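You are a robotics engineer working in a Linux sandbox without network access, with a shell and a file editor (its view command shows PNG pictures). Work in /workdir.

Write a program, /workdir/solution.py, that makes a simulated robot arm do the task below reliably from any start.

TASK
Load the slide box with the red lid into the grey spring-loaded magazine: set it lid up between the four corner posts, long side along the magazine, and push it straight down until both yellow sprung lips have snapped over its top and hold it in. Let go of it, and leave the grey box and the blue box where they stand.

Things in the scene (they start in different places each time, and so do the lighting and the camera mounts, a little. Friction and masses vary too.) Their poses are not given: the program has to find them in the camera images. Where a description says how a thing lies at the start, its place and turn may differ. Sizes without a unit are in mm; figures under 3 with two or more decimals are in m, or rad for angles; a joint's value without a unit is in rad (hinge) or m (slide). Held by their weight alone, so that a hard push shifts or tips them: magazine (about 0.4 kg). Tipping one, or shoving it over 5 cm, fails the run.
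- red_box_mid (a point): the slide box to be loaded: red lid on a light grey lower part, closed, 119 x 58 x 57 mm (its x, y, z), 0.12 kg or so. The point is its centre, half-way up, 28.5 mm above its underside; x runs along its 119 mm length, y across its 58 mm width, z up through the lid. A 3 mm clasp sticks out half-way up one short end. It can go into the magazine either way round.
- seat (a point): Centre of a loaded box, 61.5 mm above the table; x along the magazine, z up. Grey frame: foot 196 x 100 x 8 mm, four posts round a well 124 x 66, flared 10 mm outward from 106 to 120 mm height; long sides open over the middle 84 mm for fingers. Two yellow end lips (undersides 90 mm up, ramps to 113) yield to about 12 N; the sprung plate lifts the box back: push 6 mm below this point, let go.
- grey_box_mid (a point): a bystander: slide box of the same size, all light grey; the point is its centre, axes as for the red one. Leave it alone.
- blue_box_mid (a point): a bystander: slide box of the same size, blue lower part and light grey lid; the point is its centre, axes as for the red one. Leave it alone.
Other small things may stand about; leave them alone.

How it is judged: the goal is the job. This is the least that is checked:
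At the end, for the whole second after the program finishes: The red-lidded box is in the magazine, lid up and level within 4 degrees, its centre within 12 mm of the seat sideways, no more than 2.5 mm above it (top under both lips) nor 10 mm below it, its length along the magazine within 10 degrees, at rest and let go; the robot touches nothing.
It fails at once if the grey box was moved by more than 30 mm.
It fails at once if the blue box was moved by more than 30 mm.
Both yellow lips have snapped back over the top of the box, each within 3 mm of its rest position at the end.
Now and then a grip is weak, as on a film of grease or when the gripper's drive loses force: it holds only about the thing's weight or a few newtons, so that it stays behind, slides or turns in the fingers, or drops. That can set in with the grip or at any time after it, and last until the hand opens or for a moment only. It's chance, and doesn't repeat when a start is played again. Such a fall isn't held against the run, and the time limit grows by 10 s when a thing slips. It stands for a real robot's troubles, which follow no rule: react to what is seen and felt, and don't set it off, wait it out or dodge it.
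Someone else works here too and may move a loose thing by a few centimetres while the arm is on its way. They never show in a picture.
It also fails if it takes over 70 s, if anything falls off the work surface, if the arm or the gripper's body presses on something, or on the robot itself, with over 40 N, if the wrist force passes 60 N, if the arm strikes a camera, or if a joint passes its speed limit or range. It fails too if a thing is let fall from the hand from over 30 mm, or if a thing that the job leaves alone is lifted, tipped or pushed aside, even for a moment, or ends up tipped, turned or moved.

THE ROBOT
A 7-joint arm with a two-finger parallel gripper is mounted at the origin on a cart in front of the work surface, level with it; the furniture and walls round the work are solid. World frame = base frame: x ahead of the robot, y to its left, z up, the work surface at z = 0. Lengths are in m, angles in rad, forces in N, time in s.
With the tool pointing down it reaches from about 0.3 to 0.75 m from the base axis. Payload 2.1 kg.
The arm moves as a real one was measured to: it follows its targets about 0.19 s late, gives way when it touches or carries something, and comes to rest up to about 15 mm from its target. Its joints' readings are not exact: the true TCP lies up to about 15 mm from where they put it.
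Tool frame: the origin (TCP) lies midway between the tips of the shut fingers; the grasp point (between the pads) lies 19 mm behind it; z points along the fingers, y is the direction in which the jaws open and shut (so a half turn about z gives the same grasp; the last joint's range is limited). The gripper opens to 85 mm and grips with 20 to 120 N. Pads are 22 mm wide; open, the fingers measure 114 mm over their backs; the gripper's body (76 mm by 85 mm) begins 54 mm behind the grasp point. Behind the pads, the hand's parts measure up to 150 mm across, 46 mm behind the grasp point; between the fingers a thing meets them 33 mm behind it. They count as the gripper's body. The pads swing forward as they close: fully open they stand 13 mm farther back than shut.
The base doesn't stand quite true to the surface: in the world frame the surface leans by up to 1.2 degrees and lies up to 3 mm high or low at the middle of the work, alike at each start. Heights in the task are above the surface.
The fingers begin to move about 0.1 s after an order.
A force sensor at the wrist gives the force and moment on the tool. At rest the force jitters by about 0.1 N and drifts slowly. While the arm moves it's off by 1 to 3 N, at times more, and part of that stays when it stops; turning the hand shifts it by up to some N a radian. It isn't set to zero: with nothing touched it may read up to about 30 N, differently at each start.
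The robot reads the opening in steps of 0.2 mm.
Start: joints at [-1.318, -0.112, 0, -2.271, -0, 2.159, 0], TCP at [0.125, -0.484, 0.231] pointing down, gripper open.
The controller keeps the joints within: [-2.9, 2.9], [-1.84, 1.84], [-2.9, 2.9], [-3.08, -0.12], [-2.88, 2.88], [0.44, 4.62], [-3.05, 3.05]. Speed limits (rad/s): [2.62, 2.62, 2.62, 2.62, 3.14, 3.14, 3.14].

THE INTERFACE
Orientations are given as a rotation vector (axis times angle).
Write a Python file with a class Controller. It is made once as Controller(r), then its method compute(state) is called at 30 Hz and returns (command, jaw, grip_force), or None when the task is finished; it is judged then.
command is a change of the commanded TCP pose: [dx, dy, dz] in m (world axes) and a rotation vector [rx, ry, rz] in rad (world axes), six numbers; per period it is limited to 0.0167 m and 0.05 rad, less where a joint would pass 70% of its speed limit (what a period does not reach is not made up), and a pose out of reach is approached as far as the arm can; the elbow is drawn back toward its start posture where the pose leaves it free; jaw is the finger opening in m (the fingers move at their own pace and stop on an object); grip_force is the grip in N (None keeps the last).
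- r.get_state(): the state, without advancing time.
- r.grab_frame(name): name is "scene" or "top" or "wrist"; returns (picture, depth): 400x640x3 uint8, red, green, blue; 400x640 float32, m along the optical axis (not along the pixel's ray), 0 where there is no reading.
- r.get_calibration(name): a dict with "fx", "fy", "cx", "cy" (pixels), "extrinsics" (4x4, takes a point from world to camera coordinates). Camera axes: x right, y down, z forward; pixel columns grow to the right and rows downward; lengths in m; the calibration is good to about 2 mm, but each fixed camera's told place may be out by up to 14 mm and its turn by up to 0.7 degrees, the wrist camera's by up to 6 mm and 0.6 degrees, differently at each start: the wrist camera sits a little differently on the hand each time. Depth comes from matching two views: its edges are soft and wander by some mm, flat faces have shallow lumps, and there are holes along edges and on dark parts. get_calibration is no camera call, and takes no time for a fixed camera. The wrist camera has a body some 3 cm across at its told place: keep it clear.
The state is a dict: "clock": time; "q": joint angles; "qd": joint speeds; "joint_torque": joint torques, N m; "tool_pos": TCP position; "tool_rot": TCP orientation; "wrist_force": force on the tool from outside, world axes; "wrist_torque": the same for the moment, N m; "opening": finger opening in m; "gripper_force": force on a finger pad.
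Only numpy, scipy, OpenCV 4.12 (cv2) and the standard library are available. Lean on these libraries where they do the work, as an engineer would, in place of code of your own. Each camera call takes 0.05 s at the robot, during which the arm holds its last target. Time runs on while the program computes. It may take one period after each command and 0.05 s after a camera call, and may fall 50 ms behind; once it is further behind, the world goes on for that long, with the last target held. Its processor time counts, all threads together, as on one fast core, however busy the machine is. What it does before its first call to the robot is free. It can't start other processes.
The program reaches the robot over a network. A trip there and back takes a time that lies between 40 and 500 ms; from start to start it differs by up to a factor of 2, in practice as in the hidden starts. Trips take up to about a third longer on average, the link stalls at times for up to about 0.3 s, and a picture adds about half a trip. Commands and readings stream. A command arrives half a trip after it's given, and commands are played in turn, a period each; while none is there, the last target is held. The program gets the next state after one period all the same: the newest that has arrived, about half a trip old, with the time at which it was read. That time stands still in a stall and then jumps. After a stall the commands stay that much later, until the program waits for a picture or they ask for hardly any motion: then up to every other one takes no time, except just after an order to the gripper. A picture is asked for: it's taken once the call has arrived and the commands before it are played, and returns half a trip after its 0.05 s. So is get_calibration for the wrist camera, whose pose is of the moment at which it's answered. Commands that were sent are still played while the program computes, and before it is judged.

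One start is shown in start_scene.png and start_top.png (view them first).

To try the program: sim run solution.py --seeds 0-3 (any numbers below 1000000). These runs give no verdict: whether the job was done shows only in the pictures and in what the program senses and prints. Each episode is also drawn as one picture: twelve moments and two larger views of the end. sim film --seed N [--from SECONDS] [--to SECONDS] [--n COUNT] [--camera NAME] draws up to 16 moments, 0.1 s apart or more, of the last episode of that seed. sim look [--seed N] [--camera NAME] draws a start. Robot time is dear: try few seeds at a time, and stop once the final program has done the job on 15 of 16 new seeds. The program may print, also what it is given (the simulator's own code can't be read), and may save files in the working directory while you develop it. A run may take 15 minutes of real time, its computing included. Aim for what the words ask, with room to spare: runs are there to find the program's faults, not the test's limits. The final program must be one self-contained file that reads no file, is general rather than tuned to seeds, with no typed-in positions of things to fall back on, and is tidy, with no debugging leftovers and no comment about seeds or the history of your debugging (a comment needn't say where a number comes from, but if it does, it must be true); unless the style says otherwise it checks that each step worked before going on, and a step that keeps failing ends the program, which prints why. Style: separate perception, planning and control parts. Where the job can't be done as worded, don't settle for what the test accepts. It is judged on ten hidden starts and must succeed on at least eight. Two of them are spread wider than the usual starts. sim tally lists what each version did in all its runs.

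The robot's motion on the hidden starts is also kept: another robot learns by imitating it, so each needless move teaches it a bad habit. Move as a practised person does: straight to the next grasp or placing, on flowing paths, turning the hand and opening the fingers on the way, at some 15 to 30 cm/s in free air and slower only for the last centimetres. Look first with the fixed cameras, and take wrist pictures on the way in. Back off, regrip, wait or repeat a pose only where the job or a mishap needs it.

View /workdir/start_scene.png

View /workdir/start_top.png

```bash
cd /workdir; ls -la; sim --help; sim run --help; sim film --help; sim look --help; nproc; python3 -c "import numpy, scipy, cv2,sys; print(numpy.__version__, scipy.__version__, cv2.__version__, sys.version)"; python3 -c "import matplotlib"
```

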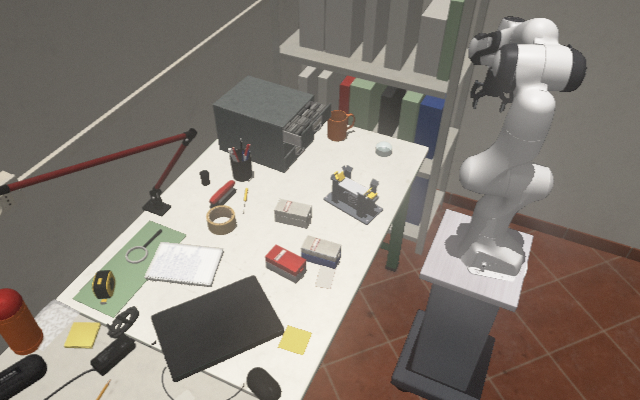

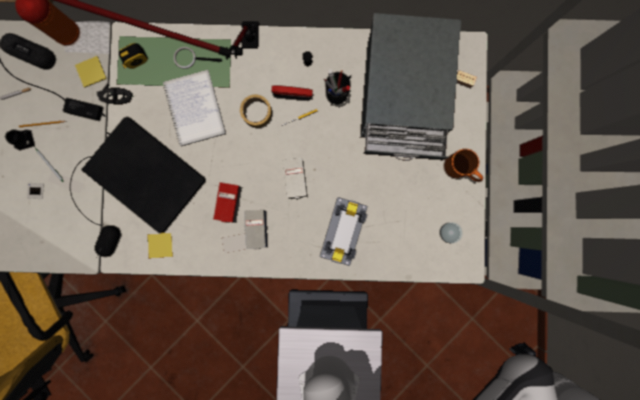

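```text
total 668
drwxr-xr-x  3 agent agent   4096 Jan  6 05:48 .
drwxr-xr-x 23 root  root    4096 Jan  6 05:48 ..
drwxr-xr-x  2 agent agent   4096 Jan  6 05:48 pics
-rw-r--r--  1 agent agent 386936 Jan  1  1970 start_scene.png
-rw-r--r--  1 agent agent 278891 Jan  1  1970 start_top.png
usage: sim [-h] {run,look,film,tally} ...

positional arguments:
  {run,look,film,tally}

options:
  -h, --help            show this help message and exit
usage: sim run [-h] [--seeds SEEDS] [--film] program

positional arguments:
  program

options:
  -h, --help     show this help message and exit
  --seeds SEEDS
  --film
usage: sim film [-h] [--seed SEED] [--from START] [--to STOP] [--n N]
                [--camera CAMERA]

options:
  -h, --help       show this help message and exit
  --seed SEED
  --from START
  --to STOP
  --n N
  --camera CAMERA
usage: sim look [-h] [--seed SEED] [--camera CAMERA]

options:
  -h, --help       show this help message and exit
  --seed SEED
  --camera CAMERA
4
2.3.5 1.16.1 4.12.0 3.13.15 (main, Aug  5 2026, 12:25:43) [GCC 15.3.0]
Traceback (most recent call last):
  File "<string>", line 1, in <module>
    import matplotlib
ModuleNotFoundError: No module named 'matplotlib'
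```

```bash
cd /workdir; mkdir -p data; cat > probe.py <<'E'
import numpy as np, pickle, time, os
class Controller:
    def __init__(s, r):
        s.r=r; s.n=0
    def compute(s, st):
        r=s.r
        d={'state':st}
        for n in ('top','scene','wrist'):
            t=r.get_state()['clock']
            d[n]=r.grab_frame(n)+(r.get_calibration(n),)
            print(n,t,r.get_state()['clock'])
        k=len(os.listdir('data'))
        pickle.dump(d,open('data/p%d_%d.pkl'%(k,os.getpid()),'wb'))
        print(st); print(d['wrist'][2],d['top'][2],d['scene'][2])
        return None
E
sim run probe.py --seeds 0-5; ls data pics
```

```text
seed 0: ran (3.33 s)
  peaks (forces smoothed over 0.04 s; joint_speed as a share of its limit): {'wrist_N': 0.04, 'joint_speed': 0.0}
  printed:
    top 0.0 0.4
    scene 0.4 0.9583
    wrist 0.9583 1.8667
    {'clock': 0.0, 'q': array([-1.31802073e+00, -1.11728618e-01,  3.96588714e-05, -2.27268115e+00,
           -6.45749567e-08,  2.15890033e+00,  3.88852532e-05]), 'qd': array([-9.20373340e-04, -6.27416644e-04, -5.53356776e-04,  4.49698973e-05,
            4.91313013e-04,  1.73913394e-03,  4.17987837e-04]), 'joint_torque': array([  0.47776208, -27.07277688,   0.47518777,  23.01340994,
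             0.66202511,   2.43082226,   0.10823541]), 'tool_pos': array([ 0.12484854, -0.48326915,  0.2305011 ]), 'tool_rot': array([-2.48274784,  1.92293774,  0.00255194]), 'wrist_force': array([  3.8613033,   7.3019073, -12.2230702]), 'wrist_torque': array([ 0.24191443, -0.01168955,  0.06770874]), 'gripper_force': 0.0, 'opening': 0.085488}
    {'fx': 420.7479089776994, 'fy': 420.7479089776994, 'cx': 322.8941264147705, 'cy': 198.04297492860644, 'extrinsics': array([[ 9.68176746e-01,  2.50266729e-01, -5.94142525e-04,
             5.46033672e-03],
           [ 2.40876808e-01, -9.31201618e-01,  2.73572496e-01,
            -5.13676072e-01],
           [ 6.79128271e-02, -2.65009644e-01, -9.61851203e-01,
             2.40467093e-01],
           [ 0.00000000e+00,  0.00000000e+00,  0.00000000e+00,
             1.00000000e+00]])} {'fx': 453.99390650847096, 'fy': 453.99390650847096, 'cx': 321.7417894933171, 'cy': 203.55622711269913, 'extrinsics': array([[-0.00290313, -0.99994583,  0.00999592,  0.0448481 ],
           [-0.99947382,  0.00257854, -0.03233307,  0.5636567 ],
           [ 0.03230555, -0.01008453, -0.99942716,  1.3785072 ],
           [ 0.        ,  0.        ,  0.        ,  1.        ]])} {'fx': 531.8675235291036, 'fy': 531.8675235291036, 'cx': 318.84797499002997, 'cy': 190.61268096556228, 'extrinsics': array([[-0.92709204, -0.37482151,  0.00303069,  0.48065945],
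           [-0.25837367,  0.63316784, -0.72961739,  0.1742184 ],
           [ 0.27155735, -0.67720552, -0.68384887,  1.71164064],
           [ 0.        ,  0.        ,  0.        ,  1.        ]])}
seed 1: ran (3.05 s)
  peaks (forces smoothed over 0.04 s; joint_speed as a share of its limit): {'wrist_N': 0.04, 'joint_speed': 0.0}
  printed:
    top 0.0 0.3417
    scene 0.3417 0.825
    wrist 0.825 1.6083
    {'clock': 0.0, 'q': array([-1.31799567e+00, -1.11705656e-01,  4.71692084e-06, -2.27270609e+00,
            7.01326134e-06,  2.15896660e+00, -1.06385307e-05]), 'qd': array([-0.00079303, -0.00030402,  0.00110805,  0.00079831,  0.00060062,
            0.00107813,  0.00066747]), 'joint_torque': array([  0.4835374 , -27.02980305,   0.49584686,  23.06456549,
             0.70030566,   2.44732723,   0.10756256]), 'tool_pos': array([ 0.12484693, -0.48327537,  0.23048415]), 'tool_rot': array([-2.48278515,  1.92289528,  0.00251967]), 'wrist_force': array([ 1.05435517, -7.04633575, -3.15418312]), 'wrist_torque': array([ 0.01656673, -0.01578276,  0.02552886]), 'gripper_force': 0.0, 'opening': 0.085488}
    {'fx': 420.7479089776994, 'fy': 420.7479089776994, 'cx': 322.8941264147705, 'cy': 198.04297492860644, 'extrinsics': array([[ 9.68176676e-01,  2.50267000e-01, -5.94240075e-04,
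             5.46873454e-03],
           [ 2.40877100e-01, -9.31201566e-01,  2.73572417e-01,
            -5.13675559e-01],
           [ 6.79127906e-02, -2.65009572e-01, -9.61851225e-01,
             2.40468810e-01],
           [ 0.00000000e+00,  0.00000000e+00,  0.00000000e+00,
             1.00000000e+00]])} {'fx': 453.99390650847096, 'fy': 453.99390650847096, 'cx': 321.7417894933171, 'cy': 203.55622711269913, 'extrinsics': array([[-0.0189288 , -0.99976847,  0.01023248,  0.04497083],
           [-0.99978521,  0.01884074, -0.00863536,  0.51956811],
           [ 0.00844057, -0.01039374, -0.99991036,  1.38100507],
           [ 0.        ,  0.        ,  0.        ,  1.        ]])} {'fx': 531.8675235291036, 'fy': 531.8675235291036, 'cx': 318.84797499002997, 'cy': 190.61268096556228, 'extrinsics': array([[-0.90929937, -0.41592715,  0.01338864,  0.54373295],
           [-0.29312553,  0.61733025, -0.73005534,  0.18407927],
           [ 0.29538463, -0.66776341, -0.68325687,  1.70291215],
           [ 0.        ,  0.        ,  0.        ,  1.        ]])}
seed 2: ran (2.93 s)
  peaks (forces smoothed over 0.04 s; joint_speed as a share of its limit): {'wrist_N': 0.04, 'joint_speed': 0.0}
  printed:
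    top 0.0 0.3167
    scene 0.3167 0.775
    wrist 0.775 1.4917
    {'clock': 0.0, 'q': array([-1.31796195e+00, -1.11704799e-01,  2.08315260e-05, -2.27268349e+00,
           -2.02463884e-05,  2.15898670e+00,  6.05937917e-06]), 'qd': array([ 4.93286423e-04,  4.34295084e-05,  6.89703635e-04, -5.89883156e-04,
            4.93123854e-04,  6.33803407e-04,  3.98288827e-04]), 'joint_torque': array([  0.47698682, -27.06924815,   0.43161906,  23.01294119,
             0.67379825,   2.43373883,   0.06175241]), 'tool_pos': array([ 0.12486972, -0.48328516,  0.2304957 ]), 'tool_rot': array([-2.48286708,  1.92286304,  0.00249134]), 'wrist_force': array([ -0.2897682 ,  -2.61503106, -10.51218633]), 'wrist_torque': array([ 0.04562169, -0.15825985,  0.03688905]), 'gripper_force': 0.0, 'opening': 0.085488}
    {'fx': 420.7479089776994, 'fy': 420.7479089776994, 'cx': 322.8941264147705, 'cy': 198.04297492860644, 'extrinsics': array([[ 9.68176698e-01,  2.50266912e-01, -5.94260285e-04,
             5.48691158e-03],
           [ 2.40877022e-01, -9.31201589e-01,  2.73572405e-01,
            -5.13679801e-01],
           [ 6.79127450e-02, -2.65009571e-01, -9.61851229e-01,
             2.40465379e-01],
           [ 0.00000000e+00,  0.00000000e+00,  0.00000000e+00,
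             1.00000000e+00]])} {'fx': 453.99390650847096, 'fy': 453.99390650847096, 'cx': 321.7417894933171, 'cy': 203.55622711269913, 'extrinsics': array([[-0.03071703, -0.9995231 ,  0.00316665,  0.04943563],
           [-0.99894754,  0.03059106, -0.03417607,  0.54952321],
           [ 0.0340629 , -0.00421311, -0.99941081,  1.40513266],
           [ 0.        ,  0.        ,  0.        ,  1.        ]])} {'fx': 531.8675235291036, 'fy': 531.8675235291036, 'cx': 318.84797499002997, 'cy': 190.61268096556228, 'extrinsics': array([[-0.9116354 , -0.41056324,  0.01893996,  0.49949879],
           [-0.29445454,  0.62028355, -0.7270109 ,  0.18219641],
           [ 0.2867358 , -0.66834583, -0.68636465,  1.71030367],
           [ 0.        ,  0.        ,  0.        ,  1.        ]])}
seed 3: ran (2.91 s)
  peaks (forces smoothed over 0.04 s; joint_speed as a share of its limit): {'wrist_N': 0.04, 'joint_speed': 0.0}
  printed:
    top 0.0 0.3083
    scene 0.3083 0.7583
    wrist 0.7583 1.475
    {'clock': 0.0, 'q': array([-1.31798625e+00, -1.11709307e-01, -4.19363608e-06, -2.27268634e+00,
            4.07351414e-05,  2.15895340e+00,  1.39600526e-05]), 'qd': array([ 3.87318983e-05,  2.15295631e-04, -4.01135913e-06, -3.87129513e-04,
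            7.12301629e-05, -1.12717074e-04,  2.84727576e-04]), 'joint_torque': array([  0.52061647, -27.05089684,   0.45405523,  22.97369522,
             0.67268101,   2.45868193,   0.11653138]), 'tool_pos': array([ 0.1248546 , -0.48327864,  0.23049375]), 'tool_rot': array([-2.48273087e+00,  1.92293817e+00,  2.47910707e-03]), 'wrist_force': array([3.47244848, 0.04924745, 0.44774561]), 'wrist_torque': array([-0.00505848, -0.04812064,  0.02314252]), 'gripper_force': 0.0, 'opening': 0.085488}
    {'fx': 420.7479089776994, 'fy': 420.7479089776994, 'cx': 322.8941264147705, 'cy': 198.04297492860644, 'extrinsics': array([[ 9.68176672e-01,  2.50267015e-01, -5.94255733e-04,
             5.46859100e-03],
           [ 2.40877108e-01, -9.31201521e-01,  2.73572559e-01,
            -5.13675681e-01],
           [ 6.79128159e-02, -2.65009713e-01, -9.61851185e-01,
             2.40468711e-01],
           [ 0.00000000e+00,  0.00000000e+00,  0.00000000e+00,
             1.00000000e+00]])} {'fx': 453.99390650847096, 'fy': 453.99390650847096, 'cx': 321.7417894933171, 'cy': 203.55622711269913, 'extrinsics': array([[-0.01209983, -0.99986727,  0.01091047,  0.02933022],
           [-0.99979677,  0.01192157, -0.01625731,  0.5392536 ],
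           [ 0.01612508, -0.01110496, -0.99980831,  1.4077309 ],
           [ 0.        ,  0.        ,  0.        ,  1.        ]])} {'fx': 531.8675235291036, 'fy': 531.8675235291036, 'cx': 318.84797499002997, 'cy': 190.61268096556228, 'extrinsics': array([[-0.90477911, -0.42440161,  0.03546866,  0.51168072],
           [-0.31150864,  0.60270633, -0.73464784,  0.21309876],
           [ 0.29040854, -0.67574281, -0.67752087,  1.71654095],
           [ 0.        ,  0.        ,  0.        ,  1.        ]])}
seed 4: ran (3.39 s)
  peaks (forces smoothed over 0.04 s; joint_speed as a share of its limit): {'wrist_N': 0.04, 'joint_speed': 0.0}
  printed:
    top 0.0 0.4
    scene 0.4 0.9917
    wrist 0.9917 1.9167
    {'clock': 0.0, 'q': array([-1.31798977e+00, -1.11704602e-01,  1.37563147e-05, -2.27266625e+00,
            1.22398021e-05,  2.15895169e+00, -4.04115340e-05]), 'qd': array([-0.00030133, -0.00065347, -0.00023194,  0.00025035,  0.00040522,
            0.0002427 ,  0.00028247]), 'joint_torque': array([  0.49240873, -27.10402709,   0.43835119,  23.0208221 ,
             0.65313168,   2.49031302,   0.051342  ]), 'tool_pos': array([ 0.12485813, -0.48328557,  0.23050034]), 'tool_rot': array([-2.48283478,  1.92285079,  0.00248681]), 'wrist_force': array([-8.7138269, -0.7863078, -2.6027499]), 'wrist_torque': array([-0.03680389,  0.23596014,  0.08730952]), 'gripper_force': 0.0, 'opening': 0.085488}
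    {'fx': 420.7479089776994, 'fy': 420.7479089776994, 'cx': 322.8941264147705, 'cy': 198.04297492860644, 'extrinsics': array([[ 9.68176711e-01,  2.50266865e-01, -5.94156967e-04,
             5.46601015e-03],
           [ 2.40876940e-01, -9.31201571e-01,  2.73572540e-01,
            -5.13674869e-01],
           [ 6.79128620e-02, -2.65009680e-01, -9.61851190e-01,
             2.40469490e-01],
           [ 0.00000000e+00,  0.00000000e+00,  0.00000000e+00,
             1.00000000e+00]])} {'fx': 453.99390650847096, 'fy': 453.99390650847096, 'cx': 321.7417894933171, 'cy': 203.55622711269913, 'extrinsics': array([[-0.03800382, -0.99915966,  0.01535224,  0.04478479],
           [-0.99867888,  0.03744483, -0.03519067,  0.5584341 ],
           [ 0.03458624, -0.01666933, -0.99926269,  1.36000888],
           [ 0.        ,  0.        ,  0.        ,  1.        ]])} {'fx': 531.8675235291036, 'fy': 531.8675235291036, 'cx': 318.84797499002997, 'cy': 190.61268096556228, 'extrinsics': array([[-0.91042078, -0.41261728,  0.02968134,  0.51308118],
           [-0.30171304,  0.61320106, -0.73003678,  0.20348489],
           [ 0.28302516, -0.6735959 , -0.682763  ,  1.73736935],
           [ 0.        ,  0.        ,  0.        ,  1.        ]])}
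seed 5: ran (3.28 s)
  peaks (forces smoothed over 0.04 s; joint_speed as a share of its limit): {'wrist_N': 0.04, 'joint_speed': 0.0}
  printed:
    top 0.0 0.375
    scene 0.375 0.925
    wrist 0.925 1.8083
    {'clock': 0.0, 'q': array([-1.31798436e+00, -1.11731169e-01,  7.24137518e-06, -2.27272455e+00,
            1.69994699e-05,  2.15892021e+00, -4.80002491e-05]), 'qd': array([-4.76679564e-04, -1.03868554e-03,  4.32647259e-04,  3.13948908e-05,
            4.55075319e-04, -6.81167660e-04, -2.22418591e-04]), 'joint_torque': array([  0.51033301, -27.1144647 ,   0.4777374 ,  22.95391461,
             0.64537695,   2.42306635,   0.12577239]), 'tool_pos': array([ 0.1248508 , -0.48325552,  0.23048448]), 'tool_rot': array([-2.48280492,  1.92281997,  0.00256074]), 'wrist_force': array([ 1.62119642, -8.57041287, -1.69375532]), 'wrist_torque': array([-0.57314413, -0.04983318, -0.28307301]), 'gripper_force': 0.0, 'opening': 0.085488}
    {'fx': 420.7479089776994, 'fy': 420.7479089776994, 'cx': 322.8941264147705, 'cy': 198.04297492860644, 'extrinsics': array([[ 9.68176723e-01,  2.50266819e-01, -5.94080651e-04,
             5.48172810e-03],
           [ 2.40876875e-01, -9.31201591e-01,  2.73572528e-01,
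            -5.13679864e-01],
           [ 6.79129175e-02, -2.65009654e-01, -9.61851194e-01,
             2.40464608e-01],
           [ 0.00000000e+00,  0.00000000e+00,  0.00000000e+00,
             1.00000000e+00]])} {'fx': 453.99390650847096, 'fy': 453.99390650847096, 'cx': 321.7417894933171, 'cy': 203.55622711269913, 'extrinsics': array([[-0.02513658, -0.99960934,  0.01221984,  0.0405967 ],
           [-0.99878252,  0.02459303, -0.0427629 ,  0.54847449],
           [ 0.04244568, -0.01327988, -0.99901052,  1.38915453],
           [ 0.        ,  0.        ,  0.        ,  1.        ]])} {'fx': 531.8675235291036, 'fy': 531.8675235291036, 'cx': 318.84797499002997, 'cy': 190.61268096556228, 'extrinsics': array([[-0.90918646, -0.41614386,  0.0142923 ,  0.53973742],
           [-0.28659727,  0.60051674, -0.7464862 ,  0.21846405],
           [ 0.30206288, -0.68279128, -0.66524738,  1.71101065],
           [ 0.        ,  0.        ,  0.        ,  1.        ]])}
6 run
data:
p0_888.pkl
p1_890.pkl
p2_886.pkl
p3_889.pkl
p4_922.pkl
p5_925.pkl

pics:
```

```bash
cd /workdir; ls -R . | head -40; cat > v.py <<'E'
import pickle,glob,cv2,numpy as np
fs=sorted(glob.glob('data/p*.pkl'))
for n in ('top','scene'):
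    ims=[pickle.load(open(f,'rb'))[n][0][...,::-1] for f in fs]
    cv2.imwrite(f'pics/all_{n}.png',np.vstack([np.hstack(ims[i:i+2]) for i in range(0,6,2)]))
d=pickle.load(open(fs[0],'rb'))
cv2.imwrite('pics/w.png',d['wrist'][0][...,::-1])
from scipy.spatial.transform import Rotation as R
st=d['state'];T=np.eye(4);T[:3,:3]=R.from_rotvec(st['tool_rot']).as_matrix();T[:3,3]=st['tool_pos']
np.set_printoptions(precision=4,suppress=True)
print(T);print(np.linalg.inv(T)@np.linalg.inv(d['wrist'][2]['extrinsics']))
for n in ('top','scene'): print(np.linalg.inv(d[n][2]['extrinsics']))
E
python3 v.py
```

View /workdir/pics/all_top.png

View /workdir/pics/all_scene.png

View /workdir/pics/w.png

```text
.:
data
pics
probe.py
start_scene.png
start_top.png

./data:
p0_888.pkl
p1_890.pkl
p2_886.pkl
p3_889.pkl
p4_922.pkl
p5_925.pkl

./pics:
[[ 0.2501 -0.9682 -0.0005  0.1249]
 [-0.9682 -0.2501  0.002  -0.4833]
 [-0.002  -0.     -1.      0.2305]
 [ 0.      0.      0.      1.    ]]
[[-0.0002  0.9613  0.2755 -0.0711]
 [-1.     -0.0004  0.0006  0.0052]
 [ 0.0006 -0.2755  0.9613 -0.1412]
 [ 0.      0.      0.      1.    ]]
[[-0.0121 -0.9998  0.0161  0.5168]
 [-0.9999  0.0119 -0.0111  0.0385]
 [ 0.0109 -0.0163 -0.9998  1.4159]
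 [ 0.      0.      0.      1.    ]]
[[-0.9048 -0.3115  0.2904  0.0308]
 [-0.4244  0.6027 -0.6757  1.2487]
 [ 0.0355 -0.7346 -0.6775  1.3014]
 [ 0.      0.      0.      1.    ]]
```

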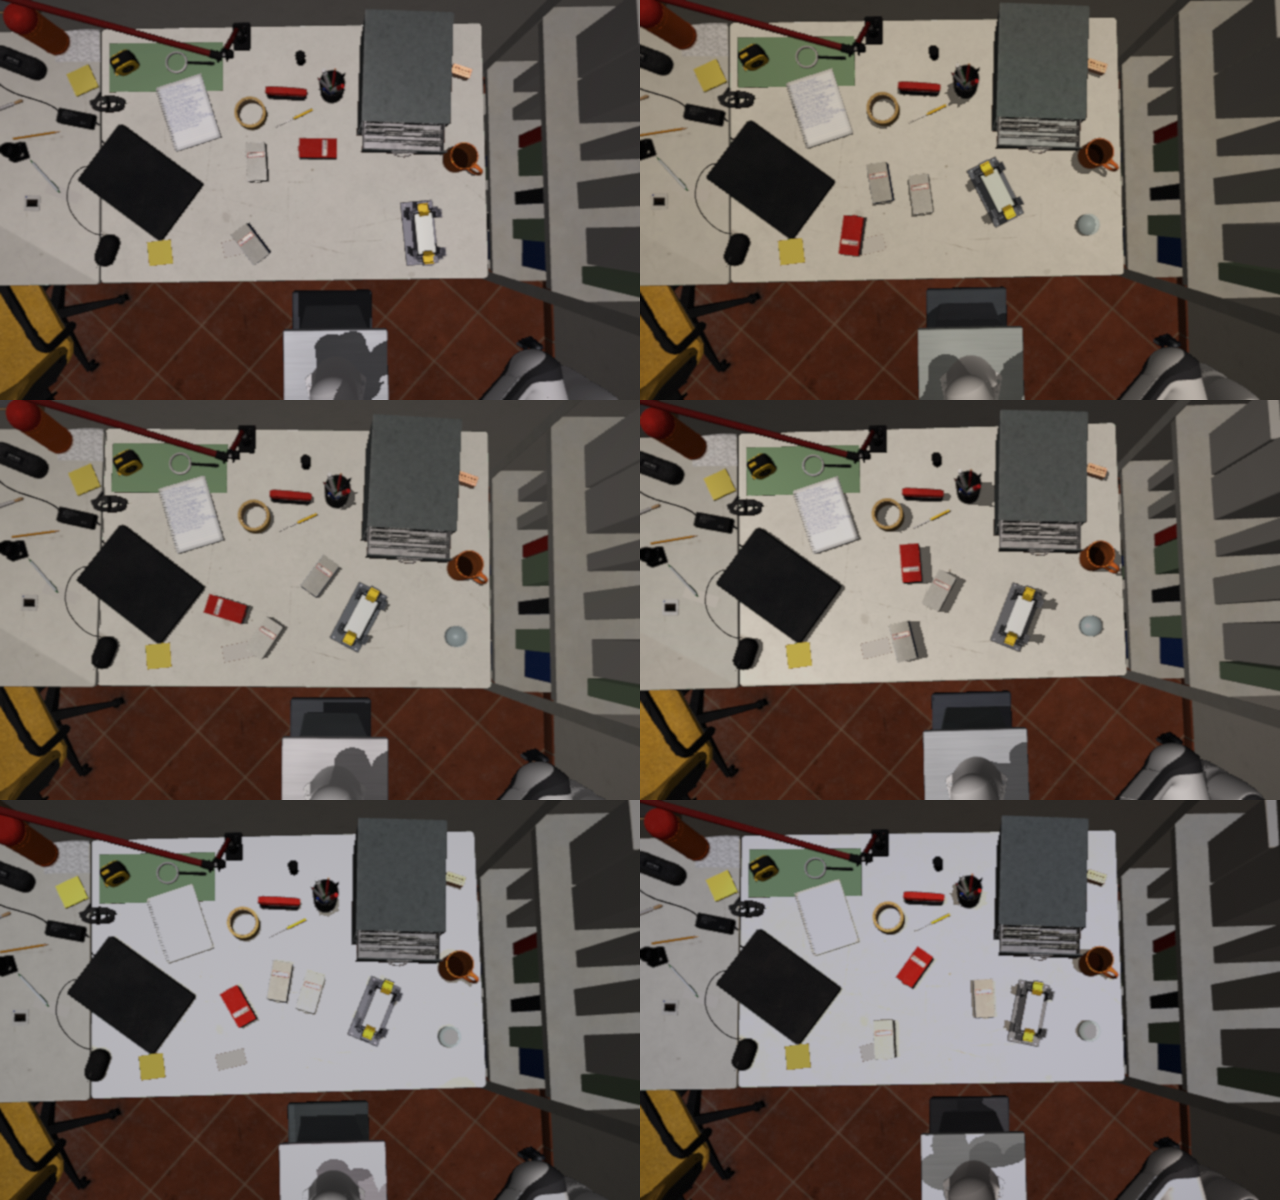

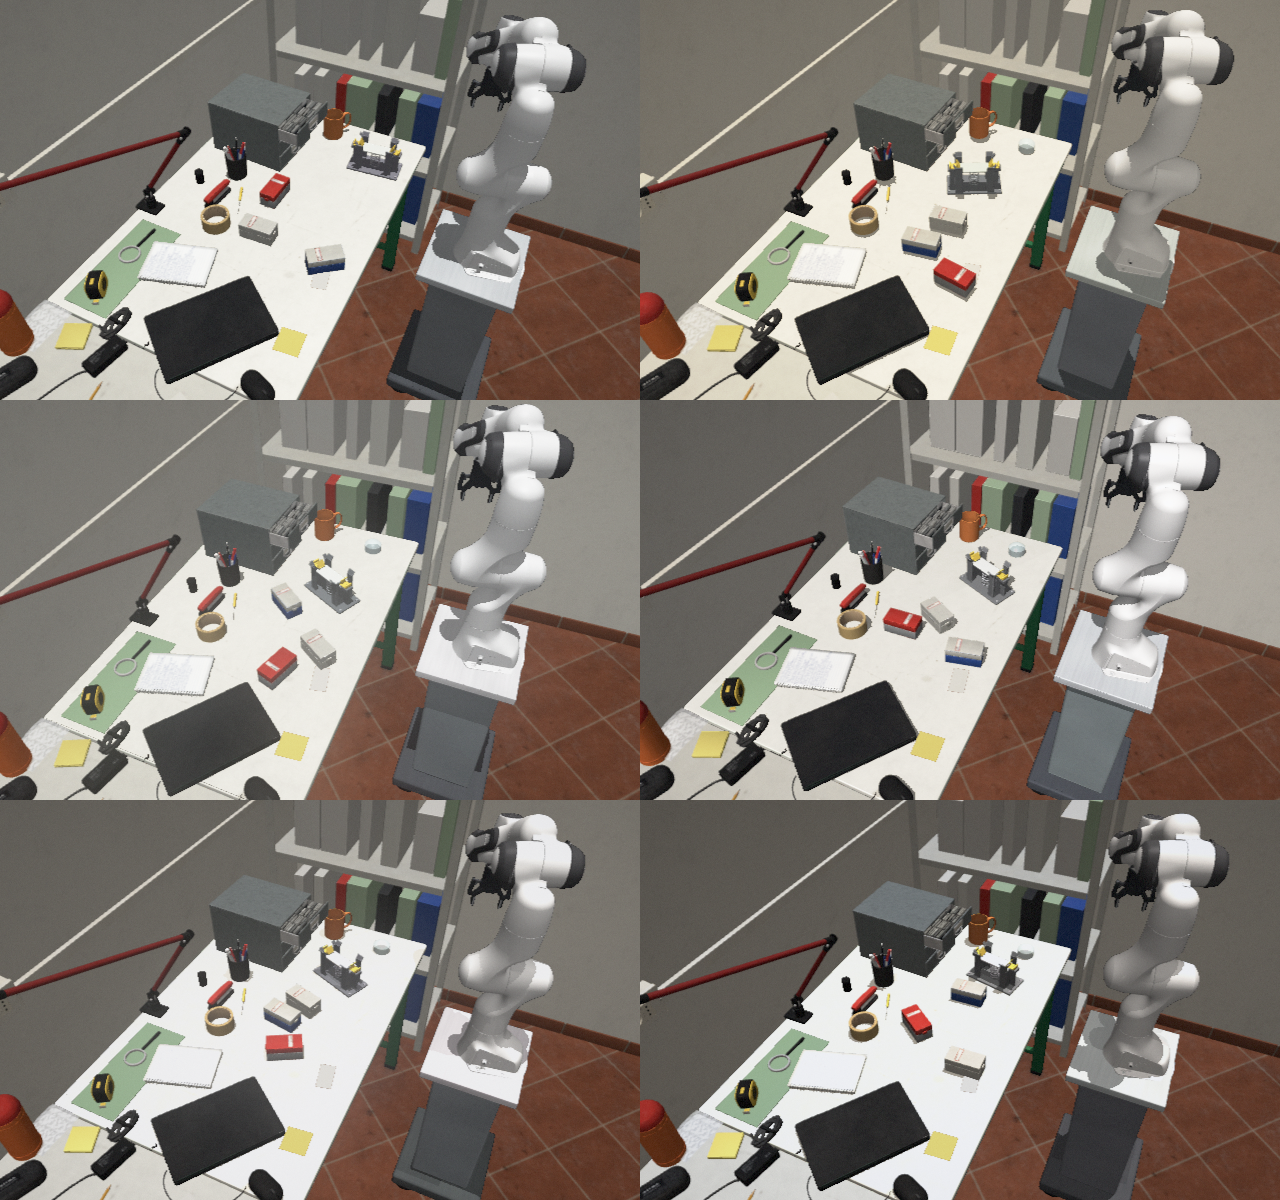

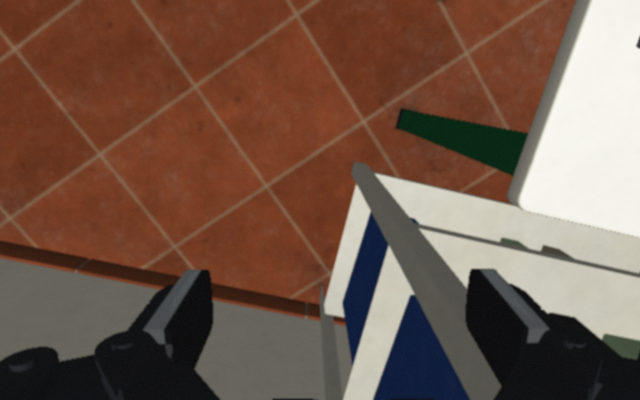

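```bash
cd /workdir; cat > v2.py <<'E'
import pickle,glob,cv2,numpy as np
fs=sorted(glob.glob('data/p*.pkl'))
def cloud(f):
    im,d,c=f
    v,u=np.mgrid[:400,:640]
    P=np.stack([(u-c['cx'])/c['fx']*d,(v-c['cy'])/c['fy']*d,d],-1)
    T=np.linalg.inv(c['extrinsics'])
    return P@T[:3,:3].T+T[:3,3]
rows=[]
for f in fs[1:4]:
    d=pickle.load(open(f,'rb'))
    P=cloud(d['top']); z=P[...,2]
    h=cv2.applyColorMap(np.clip((z+.02)/.16*255,0,255).astype(np.uint8),cv2.COLORMAP_TURBO); h[d['top'][1]==0]=0
    rows.append(np.hstack([cv2.resize(x[110:290,180:480],None,fx=2.5,fy=2.5,interpolation=cv2.INTER_NEAREST) for x in (d['top'][0][...,::-1],h)]))
cv2.imwrite('pics/a.png',np.vstack(rows))
# ortho height maps
d=pickle.load(open(fs[1],'rb'))
out=[]
for n in ('top','scene'):
    P=cloud(d[n])[d[n][1]>0]
    H=np.full((220,320),-1.)
    i=((1.0-P[:,0])/.005).astype(int); j=((0.7-P[:,1])/.005).astype(int)
    k=(i>=0)&(i<220)&(j>=0)&(j<320)
    np.maximum.at(H,(i[k],j[k]),P[k,2])
    h=cv2.applyColorMap(np.clip((H+.02)/.4*255,0,255).astype(np.uint8),cv2.COLORMAP_TURBO); h[H==-1]=0
    h=cv2.resize(h,None,fx=3,fy=3,interpolation=cv2.INTER_NEAREST)
    for x in np.arange(0,1,.1): cv2.line(h,(0,int((1-x)*600)),(960,int((1-x)*600)),(128,128,128)); cv2.putText(h,'%.1f'%x,(0,int((1-x)*600)),0,.4,(255,255,255))
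    for y in np.arange(-.8,.7,.1): cv2.line(h,(int((.7-y)*600),0),(int((.7-y)*600),660),(128,128,128)); cv2.putText(h,'%.1f'%y,(int((.7-y)*600),10),0,.4,(255,255,255))
    out.append(h)
cv2.imwrite('pics/b.png',np.vstack(out))
E
python3 v2.py
```

View /workdir/pics/a.png

View /workdir/pics/b.png

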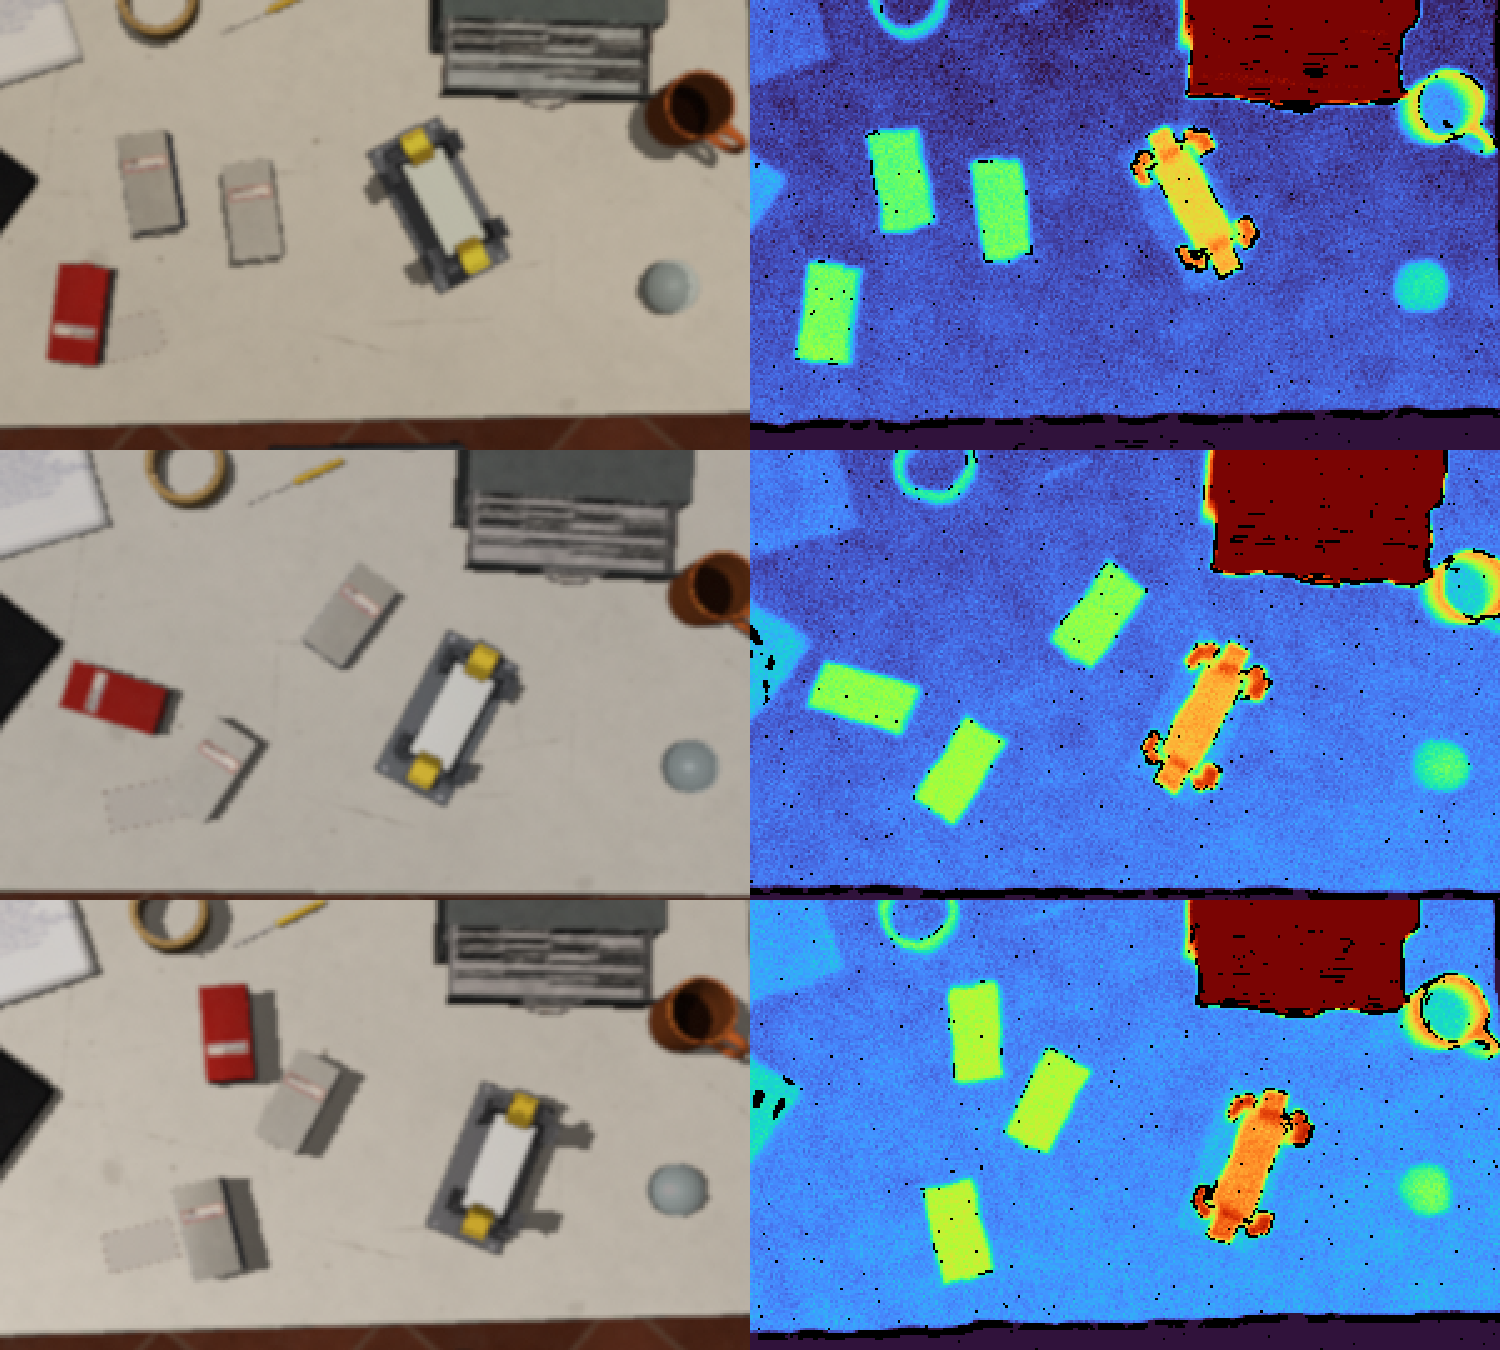

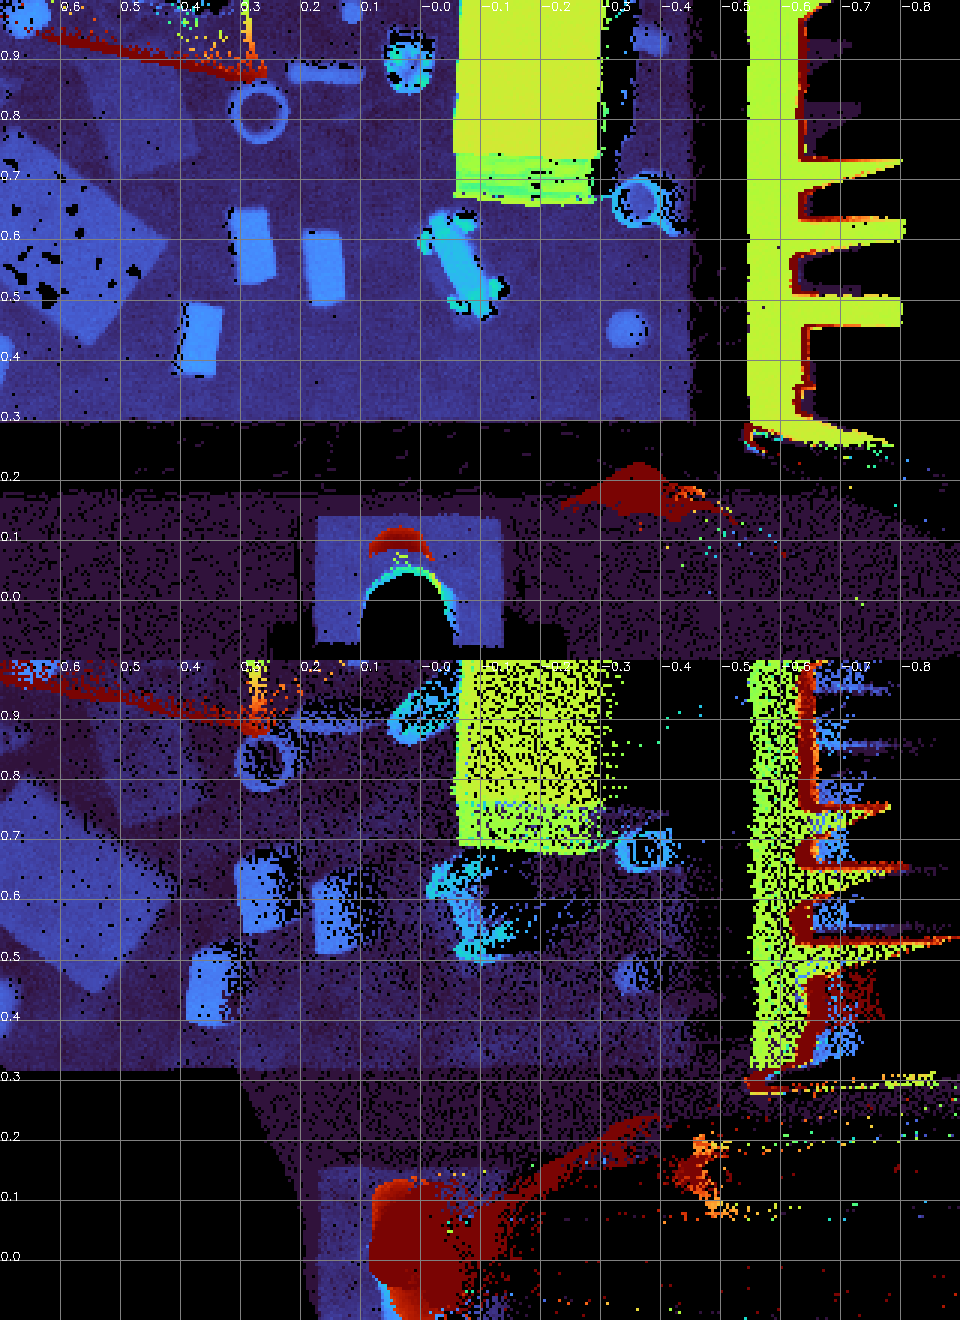

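```bash
cd /workdir; cat > top.py <<'E'
import numpy as np, cv2
def cloud(d,c,T):
    v,u=np.mgrid[:400,:640]
    P=np.stack([(u-c['cx'])/c['fx']*d,(v-c['cy'])/c['fy']*d,d],-1)
    return P@T[:3,:3].T+T[:3,3]
def find(im,d,c):
    P=cloud(d,c,np.linalg.inv(c['extrinsics']))
    ok=(d>0)&(P[...,0]>.3)&(P[...,0]<.8)&(abs(P[...,1])<.45)
    Q=P[ok&(abs(P[...,2])<.035)][::5]; k=np.ones(len(Q),bool)
    for t in (.012,.006,.004):
        A=np.c_[Q[:,:2],np.ones(len(Q))]; w=np.linalg.lstsq(A[k],Q[k,2],rcond=None)[0]; k=abs(A@w-Q[:,2])<t
    h=P[...,2]-P[...,:2]@w[:2]-w[2]
    hsv=cv2.cvtColor(im,cv2.COLOR_RGB2HSV)
    red=((hsv[...,0]<7)|(hsv[...,0]>172))&(hsv[...,1]>130)&ok&(abs(h-.057)<.015)
    n,l,s,_=cv2.connectedComponentsWithStats(cv2.morphologyEx(red.astype(np.uint8),cv2.MORPH_CLOSE,np.ones((9,9))))
    i=1+np.argmax(s[1:,4]); (x,y),(a,b),t=cv2.minAreaRect(P[(l==i)&red][:,:2].astype(np.float32))
    t=np.radians(t+(90 if a<b else 0)); box=(x,y,t)
    yel=(abs(hsv[...,0].astype(int)-25)<8)&(hsv[...,1]>130)&ok&(h>.07)&(h<.13)
    n,l,s,_=cv2.connectedComponentsWithStats(yel.astype(np.uint8))
    o=1+np.argsort(-s[1:,4])[:2]; a,b=[P[l==i].mean(0) for i in o]
    return box,((a+b)[0]/2,(a+b)[1]/2,np.arctan2(*(a-b)[1::-1])),w,np.linalg.norm(a-b)
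if __name__=='__main__':
    import pickle,glob
    np.set_printoptions(precision=4,suppress=True)
    for f in sorted(glob.glob('data/p*.pkl')):
        print(*map(np.array,find(*pickle.load(open(f,'rb'))['top'])))
E
python3 top.py
(sed '/^if __name__/,$d' top.py; cat <<'E'
import pickle,os
from scipy.spatial.transform import Rotation as Rot
def down(y): return Rot.from_euler('xz',[np.pi,y])
def wrap(a): return (a+np.pi/2)%np.pi-np.pi/2
class Controller:
    def __init__(s,r):
        s.r=r; s.g=s.run(); s.log=[]; s.pics=[]; s.jaw=.085
    def compute(s,st):
        s.st=st
        c=next(s.g,None)
        if c is None:
            pickle.dump((s.log,s.pics,s.info),open('data/e1_%.3f.pkl'%s.info['box'][0],'wb')); return None
        s.log.append((st,s.p.copy(),s.R.as_rotvec()))
        return c,s.jaw,60
    def go(s,p,R):
        c=np.r_[p-s.p,(R*s.R.inv()).as_rotvec()]; s.p=p; s.R=R; return c
    def move(s,p,R,T,via=None):
        p0,R0=s.p,s.R; w=(R*R0.inv()).as_rotvec(); n=int(T*30); p=np.array(p)
        v=(p0+p)/2 if via is None else np.array(via)
        for i in range(1,n+1):
            u=i/n; u=u*u*(3-2*u)
            yield s.go((1-u)**2*p0+2*u*(1-u)*v+u*u*p,Rot.from_rotvec(w*u)*R0)
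    def wait(s,T):
        for i in range(int(T*30)): yield np.zeros(6)
    def pic(s,n='wrist'):
        a=s.r.get_state(); f=s.r.grab_frame(n); s.pics.append((n,f,a,s.r.get_state(),len(s.log)))
    def run(s):
        r=s.r; s.p=s.st['tool_pos'].copy(); s.R=Rot.from_rotvec(s.st['tool_rot'])
        f=r.grab_frame('top'); box,mag,w,_=find(*f,r.get_calibration('top'))
        s.info=dict(box=box,mag=mag,w=w,top=f+(r.get_calibration('top'),),cal=r.get_calibration('wrist'),st=s.st)
        Rm=down(wrap(mag[2])); Rb=down(wrap(box[2]))
        yield from s.move([*mag[:2],.21],Rm,2.5,[.35,-.35,.25]); s.pic(); yield from s.wait(.8); s.pic()
        yield from s.move([*mag[:2],.15],Rm,1); yield from s.wait(.8); s.pic()
        yield from s.move([*box[:2],.16],Rb,2.0); s.pic(); yield from s.wait(.8); s.pic()
        yield from s.move([*box[:2],.10],Rb,1); yield from s.wait(.8); s.pic()
        for d in np.r_[np.eye(3),-np.eye(3)]:
            yield from s.move(s.p+.01*d,Rb,.5); yield from s.wait(.7)
        s.jaw=.058;yield from s.wait(1); s.pic()
E
) > exp1.py; sim run exp1.py --seeds 1-2; ls data pics .
```

```text
[0.7063 0.0357 1.5472] [ 0.4494 -0.2733 -3.053 ] [-0.0196 -0.0163  0.0133] 0.13978689672296504
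[0.4347 0.3646 2.9995] [ 0.5563 -0.0664 -2.6756] [-0.0198  0.0003  0.0039] 0.13957927577055293
[0.5491 0.331  1.2666] [ 0.5247 -0.0672  2.6541] [-0.0182 -0.0079  0.0122] 0.14053106551698397
[0.6783 0.1855 0.0274] [ 0.507  -0.1323 -0.4164] [-0.014  -0.0049  0.0174] 0.13966822227781864
[0.5612 0.2726 0.4577] [ 0.5347 -0.133  -0.4274] [-0.0199 -0.0079 -0.0031] 0.13969441796186055
[0.6643 0.1691 2.5372] [ 0.5182 -0.1779 -0.2249] [-0.0178 -0.0091 -0.001 ] 0.13957548625562477
seed 1: ran (23.47 s)
  peaks (forces smoothed over 0.04 s; joint_speed as a share of its limit): {'wrist_N': 0.97, 'joint_speed': 0.35}
seed 2: ran (23.12 s)
  peaks (forces smoothed over 0.04 s; joint_speed as a share of its limit): {'wrist_N': 0.82, 'joint_speed': 0.24}; upsets: ['red_box was moved 19 mm at 8.7 s']
seed 1 drawn, picture: /workdir/pics/film_8_1.png
seed 2 drawn, picture: /workdir/pics/film_8_2.png
2 run
.:
data
exp1.py
pics
probe.py
start_scene.png
start_top.png
top.py
v.py
v2.py

data:
e1_0.435.pkl
e1_0.678.pkl
p0_888.pkl
p1_890.pkl
p2_886.pkl
p3_889.pkl
p4_922.pkl
p5_925.pkl

pics:
a.png
all_scene.png
all_top.png
b.png
film_8_1.png
film_8_2.png
w.png
```

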